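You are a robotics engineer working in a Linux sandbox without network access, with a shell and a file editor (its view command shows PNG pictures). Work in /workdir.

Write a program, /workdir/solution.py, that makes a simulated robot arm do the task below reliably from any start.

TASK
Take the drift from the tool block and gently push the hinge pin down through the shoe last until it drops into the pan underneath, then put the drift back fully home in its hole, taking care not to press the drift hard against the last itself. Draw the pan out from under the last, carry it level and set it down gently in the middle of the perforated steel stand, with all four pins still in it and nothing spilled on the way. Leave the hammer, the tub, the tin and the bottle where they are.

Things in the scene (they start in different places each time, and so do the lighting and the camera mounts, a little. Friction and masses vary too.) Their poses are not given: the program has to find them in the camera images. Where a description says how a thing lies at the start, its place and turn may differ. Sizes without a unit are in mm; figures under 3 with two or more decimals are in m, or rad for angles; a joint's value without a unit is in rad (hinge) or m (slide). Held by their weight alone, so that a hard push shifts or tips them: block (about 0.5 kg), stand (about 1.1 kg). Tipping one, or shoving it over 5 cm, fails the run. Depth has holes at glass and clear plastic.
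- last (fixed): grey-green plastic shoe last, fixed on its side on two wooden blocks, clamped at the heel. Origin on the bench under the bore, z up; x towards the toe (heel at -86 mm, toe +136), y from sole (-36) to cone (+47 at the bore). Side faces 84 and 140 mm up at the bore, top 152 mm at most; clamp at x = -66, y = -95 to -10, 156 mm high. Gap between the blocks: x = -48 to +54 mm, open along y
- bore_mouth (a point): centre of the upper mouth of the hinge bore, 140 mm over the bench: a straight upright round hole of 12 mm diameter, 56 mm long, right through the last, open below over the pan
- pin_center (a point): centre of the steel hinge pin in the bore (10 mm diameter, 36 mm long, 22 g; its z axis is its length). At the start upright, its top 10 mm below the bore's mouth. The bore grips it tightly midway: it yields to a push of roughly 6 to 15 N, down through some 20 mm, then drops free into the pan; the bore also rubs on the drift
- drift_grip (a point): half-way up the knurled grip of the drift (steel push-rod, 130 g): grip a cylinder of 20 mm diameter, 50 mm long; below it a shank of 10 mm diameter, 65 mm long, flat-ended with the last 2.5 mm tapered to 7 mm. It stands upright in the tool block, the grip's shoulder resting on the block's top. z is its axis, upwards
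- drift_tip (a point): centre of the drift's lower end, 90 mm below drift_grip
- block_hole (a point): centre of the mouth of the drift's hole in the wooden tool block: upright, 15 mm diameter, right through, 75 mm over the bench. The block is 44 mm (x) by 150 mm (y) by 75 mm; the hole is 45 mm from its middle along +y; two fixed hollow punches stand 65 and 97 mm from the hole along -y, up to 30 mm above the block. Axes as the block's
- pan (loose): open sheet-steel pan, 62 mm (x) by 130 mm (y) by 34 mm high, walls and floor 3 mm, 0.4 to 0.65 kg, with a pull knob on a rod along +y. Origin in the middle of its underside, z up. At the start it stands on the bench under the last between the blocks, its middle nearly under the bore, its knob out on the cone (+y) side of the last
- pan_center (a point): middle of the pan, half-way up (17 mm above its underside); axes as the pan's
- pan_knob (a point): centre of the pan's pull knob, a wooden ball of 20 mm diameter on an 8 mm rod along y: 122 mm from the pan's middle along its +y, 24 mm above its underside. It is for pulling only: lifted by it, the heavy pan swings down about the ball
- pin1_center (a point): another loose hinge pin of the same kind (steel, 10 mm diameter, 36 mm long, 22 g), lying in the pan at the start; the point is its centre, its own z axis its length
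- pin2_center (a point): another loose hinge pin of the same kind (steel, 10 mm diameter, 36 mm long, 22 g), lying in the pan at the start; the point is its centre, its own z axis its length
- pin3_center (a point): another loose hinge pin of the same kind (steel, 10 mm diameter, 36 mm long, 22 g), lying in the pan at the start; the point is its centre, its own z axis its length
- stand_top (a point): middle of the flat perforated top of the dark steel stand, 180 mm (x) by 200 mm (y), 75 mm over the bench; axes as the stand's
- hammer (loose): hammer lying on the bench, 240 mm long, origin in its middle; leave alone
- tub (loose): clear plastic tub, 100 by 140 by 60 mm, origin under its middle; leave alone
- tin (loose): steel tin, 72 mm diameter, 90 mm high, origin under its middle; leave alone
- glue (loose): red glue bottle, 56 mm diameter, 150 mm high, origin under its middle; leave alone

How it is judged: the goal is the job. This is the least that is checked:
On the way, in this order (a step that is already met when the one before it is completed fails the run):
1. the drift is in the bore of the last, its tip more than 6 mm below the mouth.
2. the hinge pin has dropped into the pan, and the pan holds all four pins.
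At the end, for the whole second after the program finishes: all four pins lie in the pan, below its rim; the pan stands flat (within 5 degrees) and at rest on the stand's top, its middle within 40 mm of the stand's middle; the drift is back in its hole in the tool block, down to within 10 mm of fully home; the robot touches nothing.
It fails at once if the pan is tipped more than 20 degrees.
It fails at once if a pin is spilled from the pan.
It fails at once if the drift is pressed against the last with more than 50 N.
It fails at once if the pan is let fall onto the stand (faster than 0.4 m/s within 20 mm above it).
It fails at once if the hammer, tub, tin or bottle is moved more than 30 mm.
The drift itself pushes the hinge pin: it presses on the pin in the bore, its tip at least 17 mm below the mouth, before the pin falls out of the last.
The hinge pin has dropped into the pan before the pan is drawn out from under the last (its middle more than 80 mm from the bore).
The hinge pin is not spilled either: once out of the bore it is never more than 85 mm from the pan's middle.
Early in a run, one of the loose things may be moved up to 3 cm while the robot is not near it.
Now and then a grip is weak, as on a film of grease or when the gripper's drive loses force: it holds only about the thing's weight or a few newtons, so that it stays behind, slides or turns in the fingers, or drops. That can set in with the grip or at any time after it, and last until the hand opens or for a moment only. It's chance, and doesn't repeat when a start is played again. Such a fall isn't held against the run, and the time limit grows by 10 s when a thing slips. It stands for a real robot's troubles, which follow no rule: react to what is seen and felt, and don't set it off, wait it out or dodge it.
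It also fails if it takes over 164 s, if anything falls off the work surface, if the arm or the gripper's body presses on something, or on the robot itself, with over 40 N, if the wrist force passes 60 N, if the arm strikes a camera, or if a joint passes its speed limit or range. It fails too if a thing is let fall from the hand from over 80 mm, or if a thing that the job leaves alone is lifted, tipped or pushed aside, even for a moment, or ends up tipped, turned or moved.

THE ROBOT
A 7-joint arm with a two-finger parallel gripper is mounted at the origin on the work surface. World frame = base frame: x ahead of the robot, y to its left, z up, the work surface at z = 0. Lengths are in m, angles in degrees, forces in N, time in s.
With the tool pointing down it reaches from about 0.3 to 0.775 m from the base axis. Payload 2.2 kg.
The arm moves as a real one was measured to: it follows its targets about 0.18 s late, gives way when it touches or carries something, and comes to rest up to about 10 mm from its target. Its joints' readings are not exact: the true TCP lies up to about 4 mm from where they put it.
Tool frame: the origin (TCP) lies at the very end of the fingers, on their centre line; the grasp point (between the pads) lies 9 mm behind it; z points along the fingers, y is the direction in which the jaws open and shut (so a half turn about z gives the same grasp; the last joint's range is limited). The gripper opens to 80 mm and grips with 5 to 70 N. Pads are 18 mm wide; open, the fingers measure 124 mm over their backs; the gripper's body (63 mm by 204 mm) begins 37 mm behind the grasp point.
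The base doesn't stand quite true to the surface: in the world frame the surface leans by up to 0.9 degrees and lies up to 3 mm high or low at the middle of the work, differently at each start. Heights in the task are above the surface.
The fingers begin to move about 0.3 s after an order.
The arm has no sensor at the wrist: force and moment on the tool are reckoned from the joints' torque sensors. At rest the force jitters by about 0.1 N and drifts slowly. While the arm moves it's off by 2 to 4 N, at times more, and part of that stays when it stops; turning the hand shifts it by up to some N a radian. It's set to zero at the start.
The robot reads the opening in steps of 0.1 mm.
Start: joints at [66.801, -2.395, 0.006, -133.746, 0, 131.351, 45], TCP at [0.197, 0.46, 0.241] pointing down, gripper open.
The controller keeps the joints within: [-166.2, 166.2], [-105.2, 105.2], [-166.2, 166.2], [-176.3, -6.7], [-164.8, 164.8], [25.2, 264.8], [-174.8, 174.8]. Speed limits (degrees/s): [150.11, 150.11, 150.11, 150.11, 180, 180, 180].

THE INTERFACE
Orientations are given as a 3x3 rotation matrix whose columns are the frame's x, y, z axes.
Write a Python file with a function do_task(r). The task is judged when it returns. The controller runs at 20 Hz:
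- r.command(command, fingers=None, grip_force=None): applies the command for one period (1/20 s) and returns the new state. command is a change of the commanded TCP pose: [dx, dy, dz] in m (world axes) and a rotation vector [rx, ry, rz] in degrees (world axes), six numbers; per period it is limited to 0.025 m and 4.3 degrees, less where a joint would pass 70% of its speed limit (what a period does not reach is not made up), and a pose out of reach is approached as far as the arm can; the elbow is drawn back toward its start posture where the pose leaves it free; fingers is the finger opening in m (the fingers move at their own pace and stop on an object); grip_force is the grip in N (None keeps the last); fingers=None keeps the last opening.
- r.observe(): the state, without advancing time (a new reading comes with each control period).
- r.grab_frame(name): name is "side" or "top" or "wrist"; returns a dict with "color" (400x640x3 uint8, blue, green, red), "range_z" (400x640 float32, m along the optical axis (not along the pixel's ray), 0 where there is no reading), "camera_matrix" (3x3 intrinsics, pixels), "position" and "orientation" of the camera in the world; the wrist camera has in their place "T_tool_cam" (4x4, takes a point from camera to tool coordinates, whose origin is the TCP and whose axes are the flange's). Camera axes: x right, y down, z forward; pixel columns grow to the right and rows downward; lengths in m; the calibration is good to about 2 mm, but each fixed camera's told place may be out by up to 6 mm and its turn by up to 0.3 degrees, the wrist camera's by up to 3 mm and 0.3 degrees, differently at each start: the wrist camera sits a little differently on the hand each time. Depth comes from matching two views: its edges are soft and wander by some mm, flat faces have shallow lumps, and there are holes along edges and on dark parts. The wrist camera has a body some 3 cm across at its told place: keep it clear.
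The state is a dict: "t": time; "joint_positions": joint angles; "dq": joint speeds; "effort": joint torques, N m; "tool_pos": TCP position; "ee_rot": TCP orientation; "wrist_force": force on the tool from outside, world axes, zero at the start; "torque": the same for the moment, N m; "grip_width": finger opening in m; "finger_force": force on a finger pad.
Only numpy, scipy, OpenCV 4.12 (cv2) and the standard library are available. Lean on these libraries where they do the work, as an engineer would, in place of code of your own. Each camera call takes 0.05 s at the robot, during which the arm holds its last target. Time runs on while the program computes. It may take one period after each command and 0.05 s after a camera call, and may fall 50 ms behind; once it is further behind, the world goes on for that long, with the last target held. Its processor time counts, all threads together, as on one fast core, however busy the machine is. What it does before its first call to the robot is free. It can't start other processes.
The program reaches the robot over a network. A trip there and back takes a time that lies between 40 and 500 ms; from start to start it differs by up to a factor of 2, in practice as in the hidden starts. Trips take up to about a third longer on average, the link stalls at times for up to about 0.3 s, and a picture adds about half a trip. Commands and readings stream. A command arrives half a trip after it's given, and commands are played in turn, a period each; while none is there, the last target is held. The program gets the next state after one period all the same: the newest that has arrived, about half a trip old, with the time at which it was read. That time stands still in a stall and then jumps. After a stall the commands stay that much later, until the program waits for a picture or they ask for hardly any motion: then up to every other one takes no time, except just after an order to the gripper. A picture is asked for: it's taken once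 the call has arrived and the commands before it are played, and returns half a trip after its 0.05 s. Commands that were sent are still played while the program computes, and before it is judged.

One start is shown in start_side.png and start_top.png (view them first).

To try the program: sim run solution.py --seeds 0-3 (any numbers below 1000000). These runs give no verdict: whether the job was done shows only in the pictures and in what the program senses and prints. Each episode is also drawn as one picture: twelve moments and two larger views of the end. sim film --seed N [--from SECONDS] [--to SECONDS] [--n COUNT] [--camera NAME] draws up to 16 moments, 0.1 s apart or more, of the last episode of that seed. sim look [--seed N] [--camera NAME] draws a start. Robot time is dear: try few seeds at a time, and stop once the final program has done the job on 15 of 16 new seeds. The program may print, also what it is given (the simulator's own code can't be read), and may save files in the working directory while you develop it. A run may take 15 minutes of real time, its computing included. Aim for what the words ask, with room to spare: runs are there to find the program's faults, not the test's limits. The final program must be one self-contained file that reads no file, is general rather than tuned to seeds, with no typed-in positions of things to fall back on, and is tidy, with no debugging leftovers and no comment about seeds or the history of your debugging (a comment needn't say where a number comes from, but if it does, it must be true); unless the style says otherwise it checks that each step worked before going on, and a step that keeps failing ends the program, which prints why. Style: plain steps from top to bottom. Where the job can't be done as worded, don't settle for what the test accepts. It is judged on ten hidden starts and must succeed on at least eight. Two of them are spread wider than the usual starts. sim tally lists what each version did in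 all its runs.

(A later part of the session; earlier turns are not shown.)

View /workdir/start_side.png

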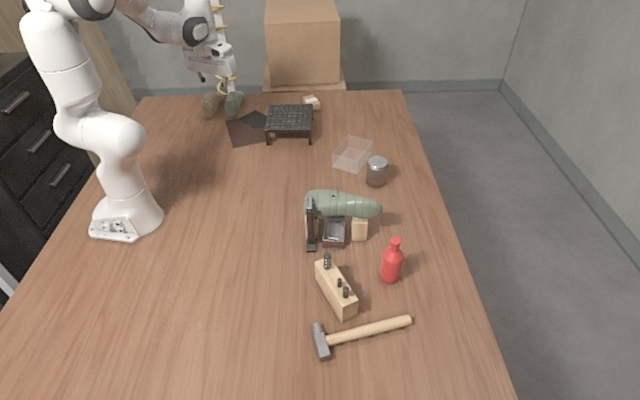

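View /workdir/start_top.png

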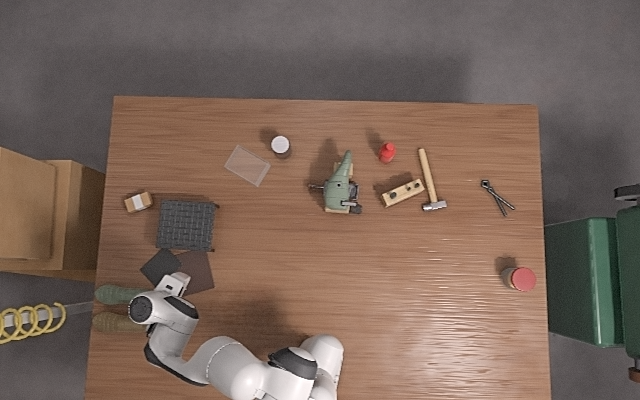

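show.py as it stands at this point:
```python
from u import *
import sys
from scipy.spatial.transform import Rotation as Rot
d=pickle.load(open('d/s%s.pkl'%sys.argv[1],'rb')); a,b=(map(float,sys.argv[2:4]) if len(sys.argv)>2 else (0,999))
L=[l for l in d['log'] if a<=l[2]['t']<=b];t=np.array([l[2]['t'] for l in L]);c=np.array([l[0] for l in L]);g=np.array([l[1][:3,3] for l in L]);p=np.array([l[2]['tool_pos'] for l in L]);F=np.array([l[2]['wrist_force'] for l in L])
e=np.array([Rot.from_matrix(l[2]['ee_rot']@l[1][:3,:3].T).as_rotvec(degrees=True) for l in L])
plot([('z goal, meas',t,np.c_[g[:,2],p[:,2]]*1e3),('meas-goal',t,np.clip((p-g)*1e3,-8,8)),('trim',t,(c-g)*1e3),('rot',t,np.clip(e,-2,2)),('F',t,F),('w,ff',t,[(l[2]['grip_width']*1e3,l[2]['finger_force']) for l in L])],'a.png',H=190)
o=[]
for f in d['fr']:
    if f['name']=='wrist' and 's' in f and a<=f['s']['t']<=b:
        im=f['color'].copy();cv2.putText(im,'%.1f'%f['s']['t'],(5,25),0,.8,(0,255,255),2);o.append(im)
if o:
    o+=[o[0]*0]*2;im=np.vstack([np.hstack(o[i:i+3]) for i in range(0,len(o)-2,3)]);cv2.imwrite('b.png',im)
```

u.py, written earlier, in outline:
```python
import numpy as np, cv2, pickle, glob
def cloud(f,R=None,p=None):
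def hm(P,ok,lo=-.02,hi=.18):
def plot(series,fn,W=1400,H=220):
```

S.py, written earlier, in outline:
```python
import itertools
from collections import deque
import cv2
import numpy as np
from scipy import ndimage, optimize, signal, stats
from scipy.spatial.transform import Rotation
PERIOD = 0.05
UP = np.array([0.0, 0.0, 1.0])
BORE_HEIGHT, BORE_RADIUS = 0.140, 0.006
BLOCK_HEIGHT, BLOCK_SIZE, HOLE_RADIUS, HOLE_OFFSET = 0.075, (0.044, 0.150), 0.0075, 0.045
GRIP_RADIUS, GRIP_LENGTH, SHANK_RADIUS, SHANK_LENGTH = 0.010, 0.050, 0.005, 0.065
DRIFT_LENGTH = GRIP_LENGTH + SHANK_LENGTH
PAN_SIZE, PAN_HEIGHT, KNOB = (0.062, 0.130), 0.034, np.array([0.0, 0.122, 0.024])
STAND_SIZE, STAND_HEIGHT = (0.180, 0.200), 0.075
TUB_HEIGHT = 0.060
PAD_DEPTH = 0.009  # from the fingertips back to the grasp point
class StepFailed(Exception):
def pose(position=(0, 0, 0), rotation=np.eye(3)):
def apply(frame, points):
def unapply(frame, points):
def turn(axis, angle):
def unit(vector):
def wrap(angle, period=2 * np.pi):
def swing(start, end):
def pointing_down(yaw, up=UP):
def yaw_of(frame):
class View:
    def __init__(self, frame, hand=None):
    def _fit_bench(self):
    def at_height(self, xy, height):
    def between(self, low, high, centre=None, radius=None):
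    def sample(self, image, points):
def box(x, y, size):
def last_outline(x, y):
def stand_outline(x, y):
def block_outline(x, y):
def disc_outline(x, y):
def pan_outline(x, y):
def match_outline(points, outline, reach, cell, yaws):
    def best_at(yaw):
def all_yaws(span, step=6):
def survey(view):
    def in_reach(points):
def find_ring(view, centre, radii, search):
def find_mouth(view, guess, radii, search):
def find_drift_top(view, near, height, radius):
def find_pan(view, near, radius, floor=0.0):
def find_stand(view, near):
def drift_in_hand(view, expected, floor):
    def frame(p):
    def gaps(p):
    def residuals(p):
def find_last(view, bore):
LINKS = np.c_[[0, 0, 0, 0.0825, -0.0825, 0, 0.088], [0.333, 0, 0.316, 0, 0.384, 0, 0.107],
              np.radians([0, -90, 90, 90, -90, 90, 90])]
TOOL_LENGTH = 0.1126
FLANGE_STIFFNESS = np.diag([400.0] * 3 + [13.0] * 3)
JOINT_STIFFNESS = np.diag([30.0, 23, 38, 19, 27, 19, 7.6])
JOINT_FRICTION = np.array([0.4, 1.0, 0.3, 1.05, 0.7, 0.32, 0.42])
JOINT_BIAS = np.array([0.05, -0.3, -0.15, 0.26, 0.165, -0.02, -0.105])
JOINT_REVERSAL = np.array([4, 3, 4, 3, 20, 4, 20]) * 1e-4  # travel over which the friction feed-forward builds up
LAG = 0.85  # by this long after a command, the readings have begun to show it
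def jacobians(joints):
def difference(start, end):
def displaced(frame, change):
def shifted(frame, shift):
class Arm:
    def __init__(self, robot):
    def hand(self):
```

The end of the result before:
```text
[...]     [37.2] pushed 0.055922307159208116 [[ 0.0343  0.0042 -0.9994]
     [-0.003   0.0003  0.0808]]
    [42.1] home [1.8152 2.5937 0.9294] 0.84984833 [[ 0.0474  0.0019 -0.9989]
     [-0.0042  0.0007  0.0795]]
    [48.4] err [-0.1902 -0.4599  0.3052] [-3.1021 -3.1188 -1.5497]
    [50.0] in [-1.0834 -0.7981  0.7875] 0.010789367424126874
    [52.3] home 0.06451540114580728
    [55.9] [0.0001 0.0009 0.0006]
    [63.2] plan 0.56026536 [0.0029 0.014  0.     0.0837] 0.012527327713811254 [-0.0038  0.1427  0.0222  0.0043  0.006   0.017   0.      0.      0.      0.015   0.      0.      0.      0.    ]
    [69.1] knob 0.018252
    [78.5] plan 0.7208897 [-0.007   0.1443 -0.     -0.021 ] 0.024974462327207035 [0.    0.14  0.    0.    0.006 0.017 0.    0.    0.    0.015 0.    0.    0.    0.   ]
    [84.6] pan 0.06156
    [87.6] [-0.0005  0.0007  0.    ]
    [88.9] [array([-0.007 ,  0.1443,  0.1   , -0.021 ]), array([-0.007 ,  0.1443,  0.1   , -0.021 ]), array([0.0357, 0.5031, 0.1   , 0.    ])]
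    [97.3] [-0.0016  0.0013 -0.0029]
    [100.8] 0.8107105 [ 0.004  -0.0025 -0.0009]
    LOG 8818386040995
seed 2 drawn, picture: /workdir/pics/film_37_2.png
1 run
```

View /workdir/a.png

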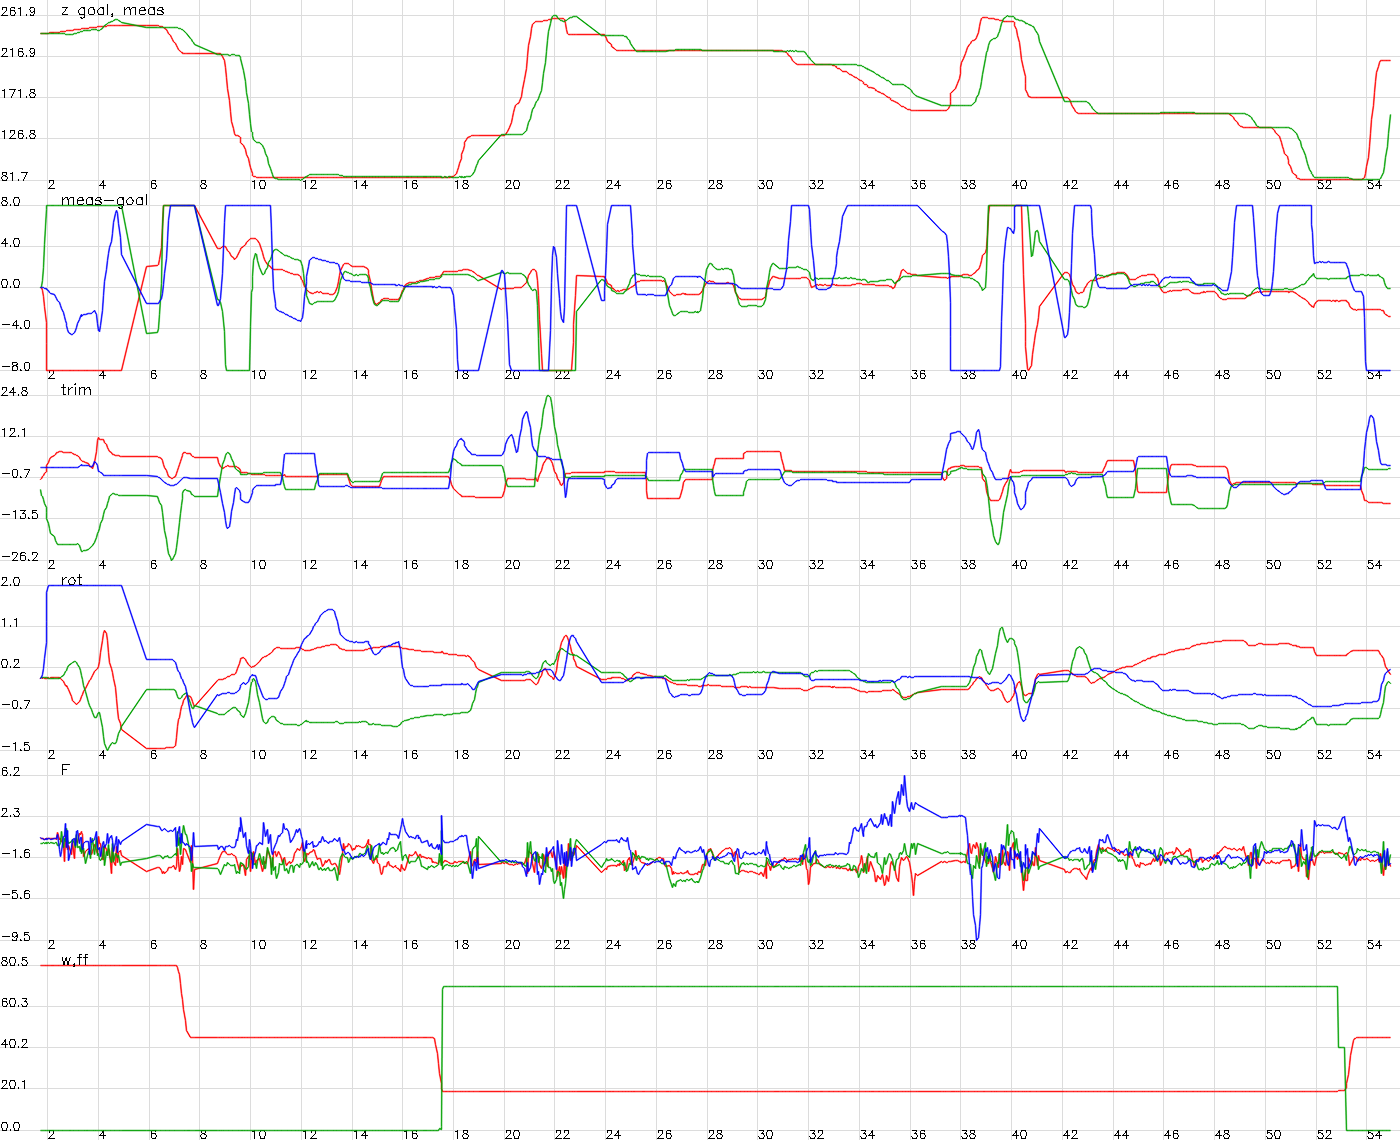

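```bash
cd /workdir; python3 show.py 2 55 110
```

View /workdir/a.png

View /workdir/b.png

View /workdir/pics/film_37_2.png

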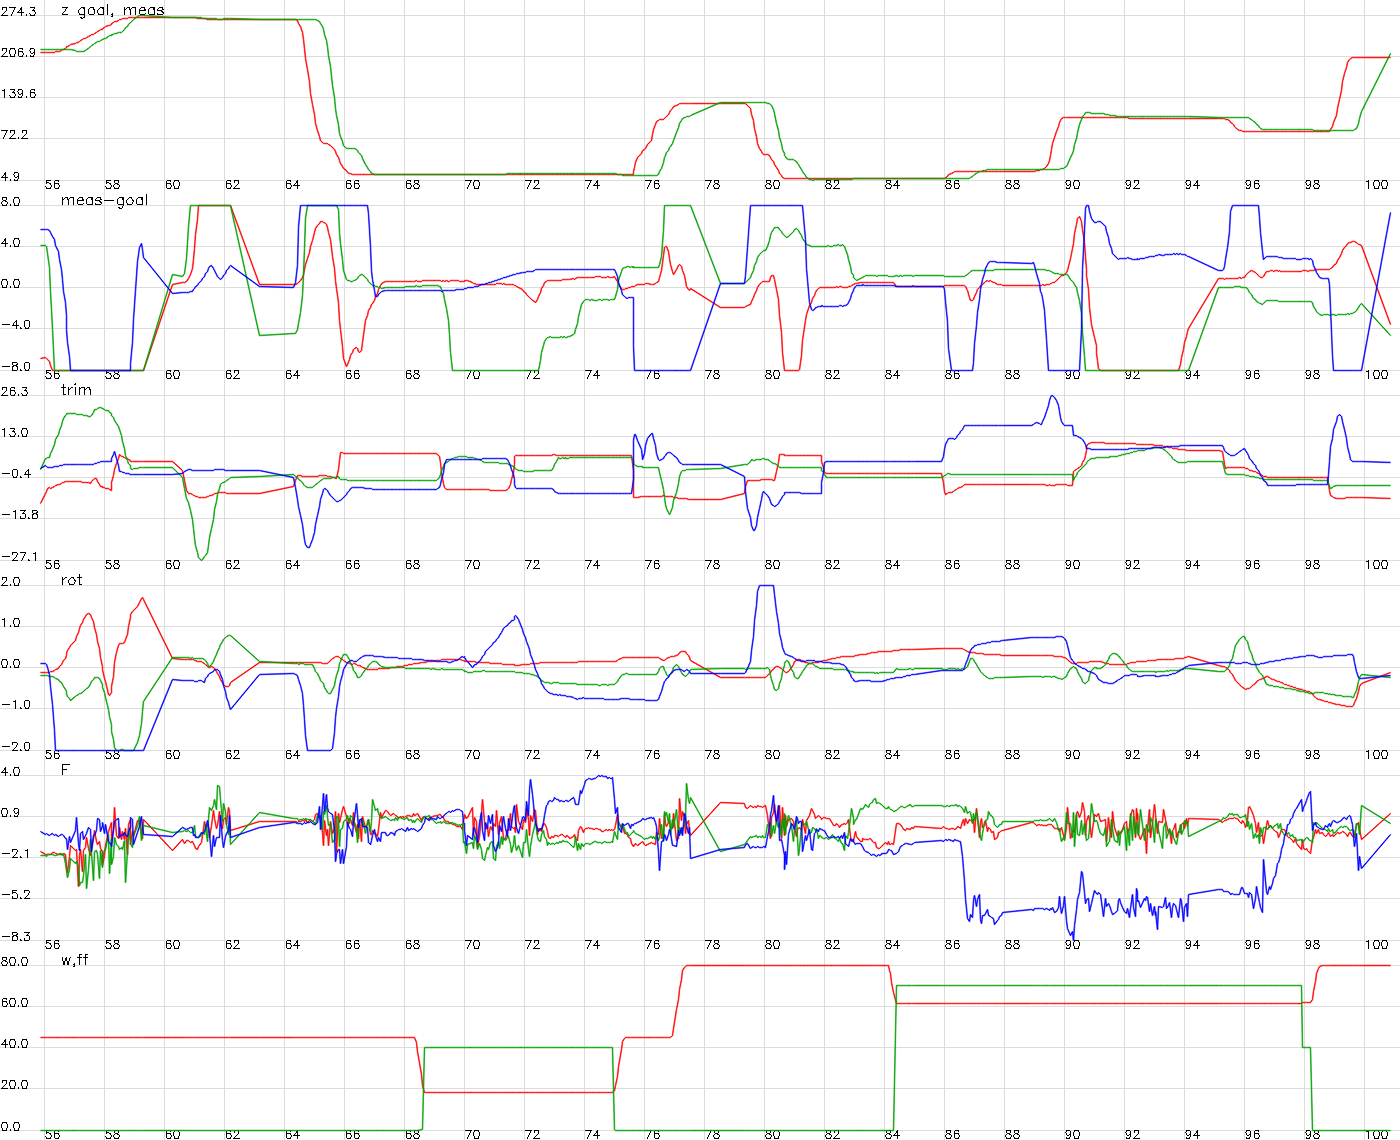

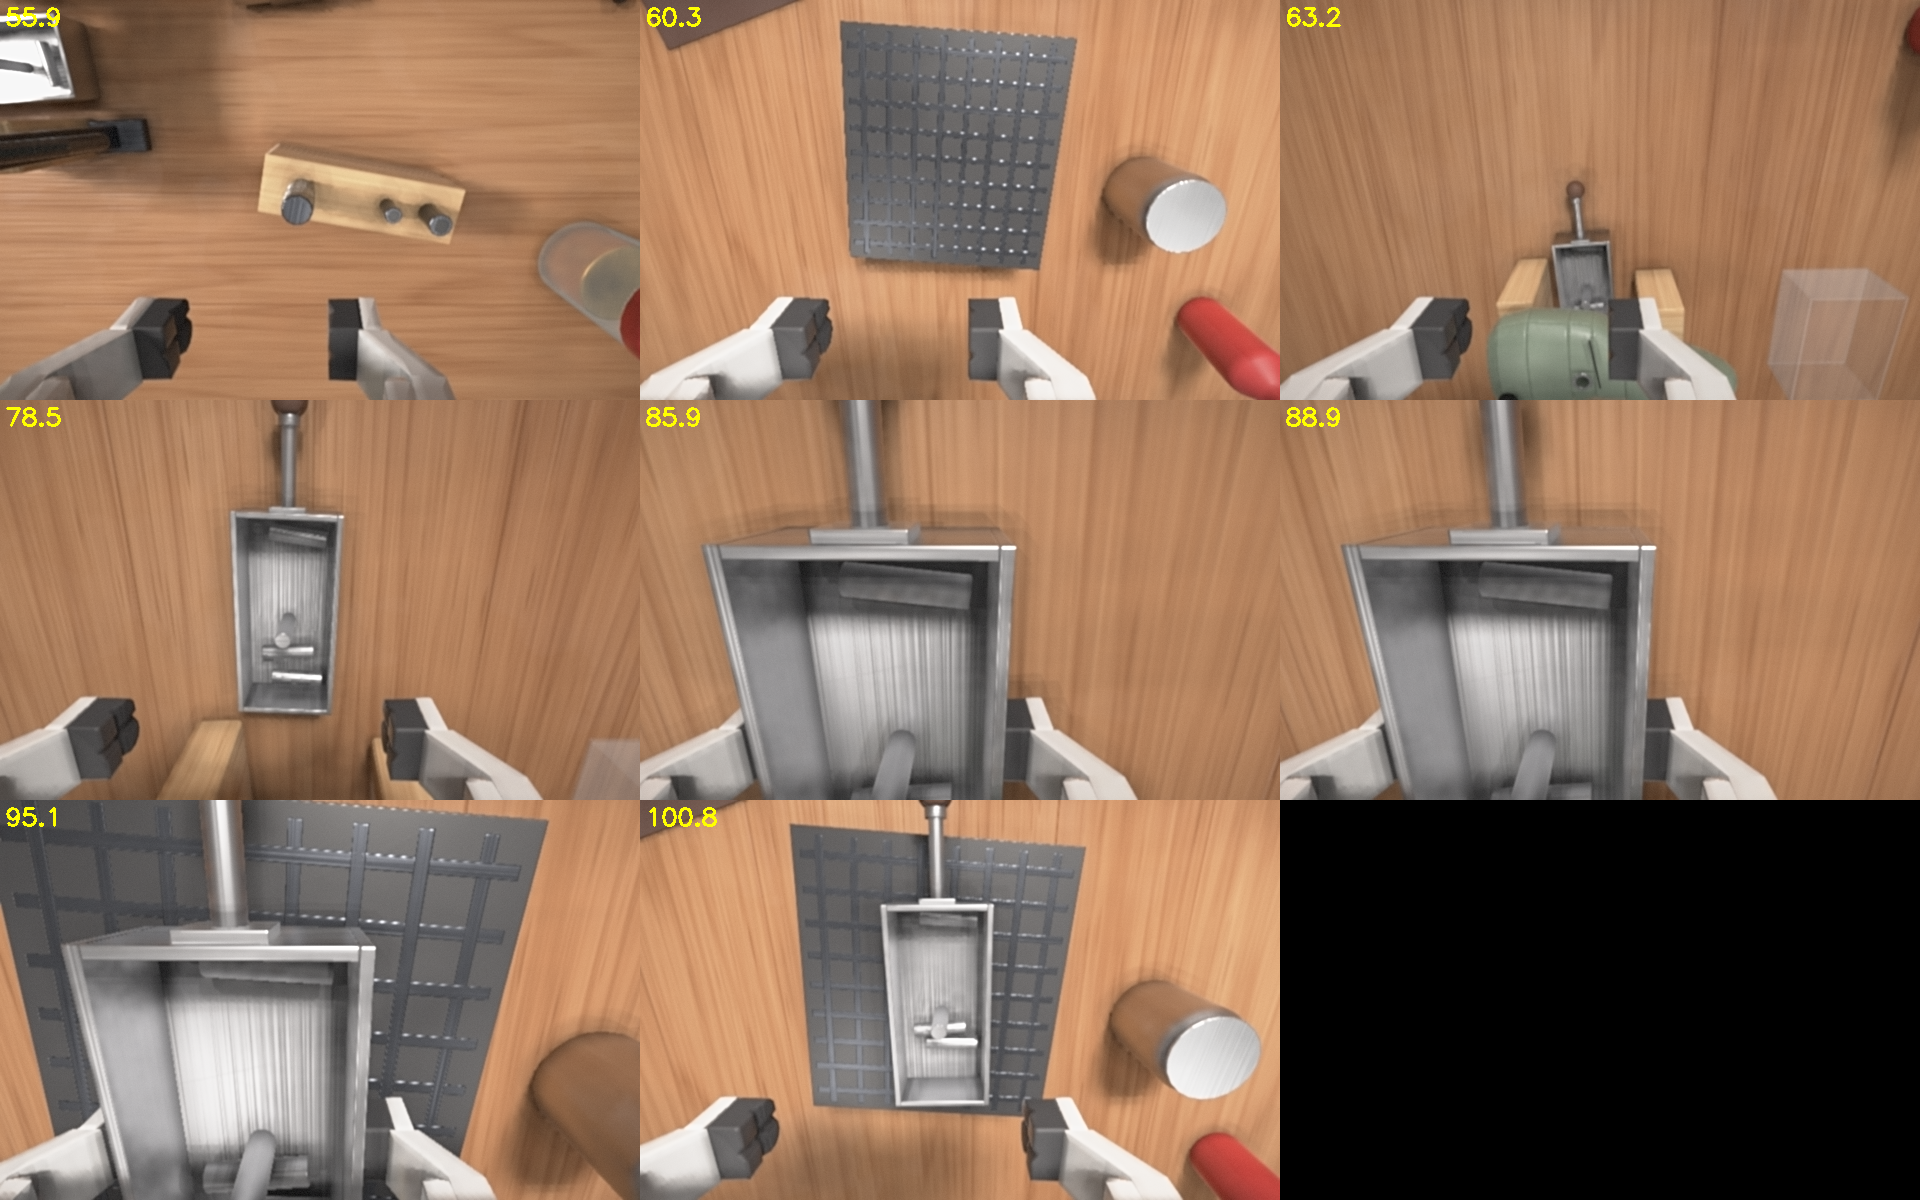

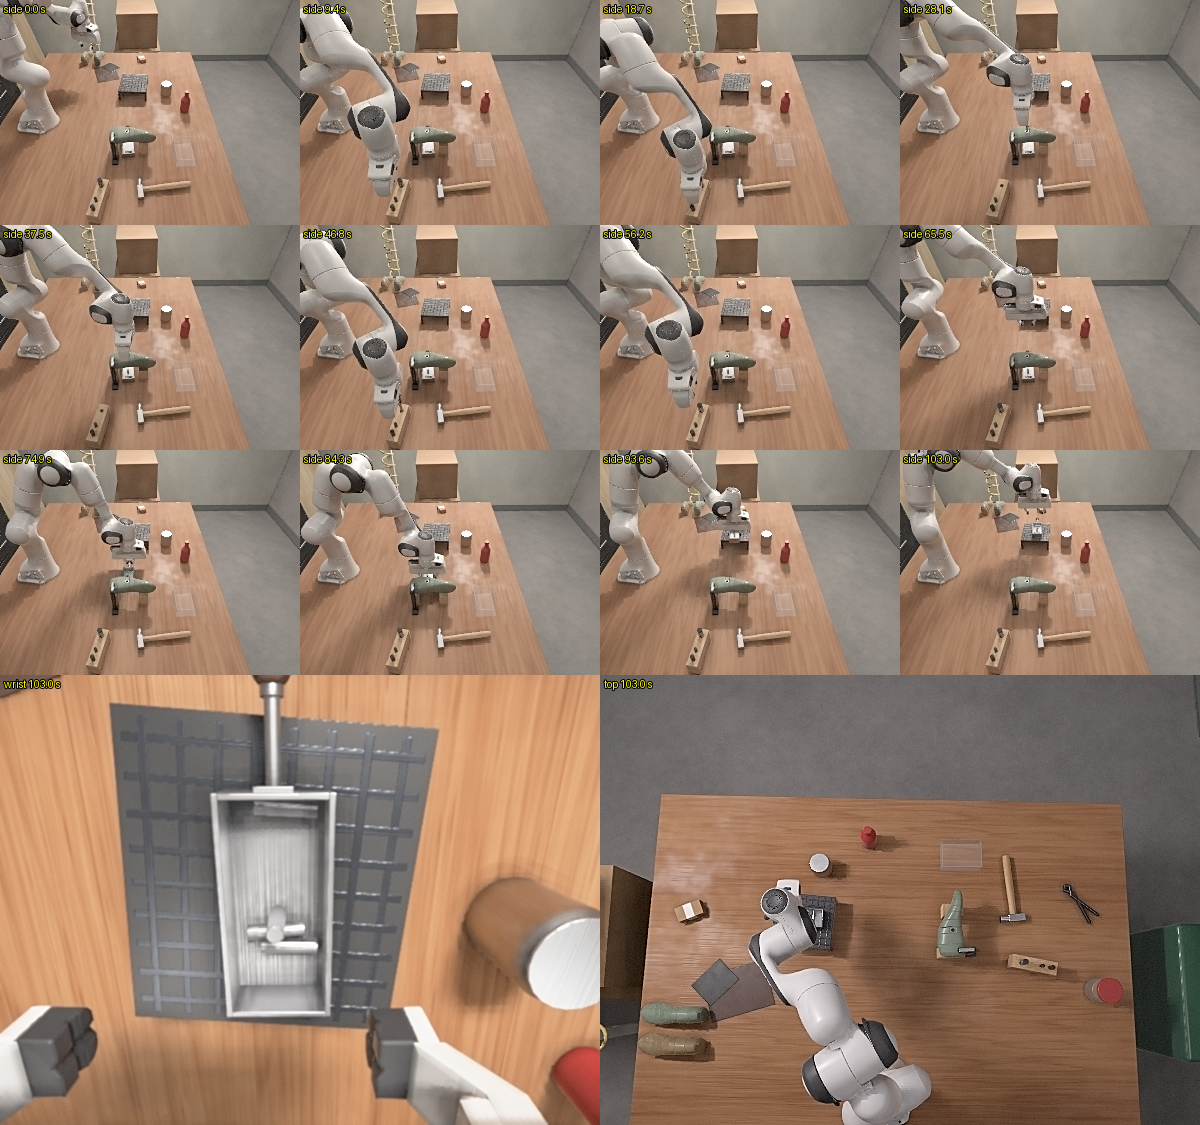

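```bash
cd /workdir; cp d/s2.pkl d/ok2.pkl; cat > t5.py <<'E'
from u import *
import S
d=pickle.load(open('d/ok2.pkl','rb'));V={round(f['s']['t']):S.View(f,S.pose(f['s']['tool_pos'],f['s']['ee_rot'])) for f in d['fr'][1:]};print(V.keys())
o=[]
ks=list(V)
for k,fl in ((ks[-5],0),(ks[-1],.075)):
    v=V[k];pan=S.find_pan(v,v.hand[:3,3],.18,fl)
    if fl==0: p0=pan
    P=S.unapply(pan,v.points);P=P[(abs(P[:,0])<.04)&(abs(P[:,1])<.075)&(P[:,2]<.06)]
    g=np.zeros((81,151));np.maximum.at(g,tuple(np.round(P[:,:2]*1e3+[40,75]).astype(int).T),P[:,2])
    o.append(cv2.resize(cv2.applyColorMap((g/.045*255).clip(0,255).astype('u1'),cv2.COLORMAP_TURBO),None,fx=6,fy=6,interpolation=0))
    i=g[40-25:40+26,75-59:75+60];print(np.median(i),(i>.008).sum()/360,(i>.03).sum())
cv2.imwrite('a.png',np.vstack(o))
held=np.linalg.inv(V[ks[-4]].hand)@p0
for k in ks[-4:-1]:
    v=V[k];P=S.unapply(v.hand@held,v.points);P=P[abs(P[:,2]-.03)<.025]
    a=P[(abs(abs(P[:,0])-.0295)<.006)&(abs(P[:,1]-.035)<.012),2];b=P[(abs(P[:,0])<.008)&(abs(P[:,1]-.082)<.008),2]
    print(len(a),len(b),np.percentile(a,90),np.percentile(b,80),v.bench[:3,2:].T)
E
python3 t5.py
```

View /workdir/a.png

```text
dict_keys([6, 9, 20, 24, 37, 42, 56, 60, 63, 79, 86, 89, 95, 101])
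0.003371462962993096 2.886111111111111 66
0.0033889372175901567 2.4277777777777776 60
7420 2874 0.03377015450455163 0.028027845962639773 [[-0.0078  0.0083  0.9999]
 [-0.     -0.     -0.0044]]
7464 2866 0.03383201276804416 0.0281307846318959 [[-0.0142 -0.0044  0.9999]
 [-0.     -0.     -0.0079]]
7395 2821 0.03374567442974479 0.028024991257625954 [[-0.0193 -0.0063  0.9998]
 [-0.     -0.     -0.009 ]]
```

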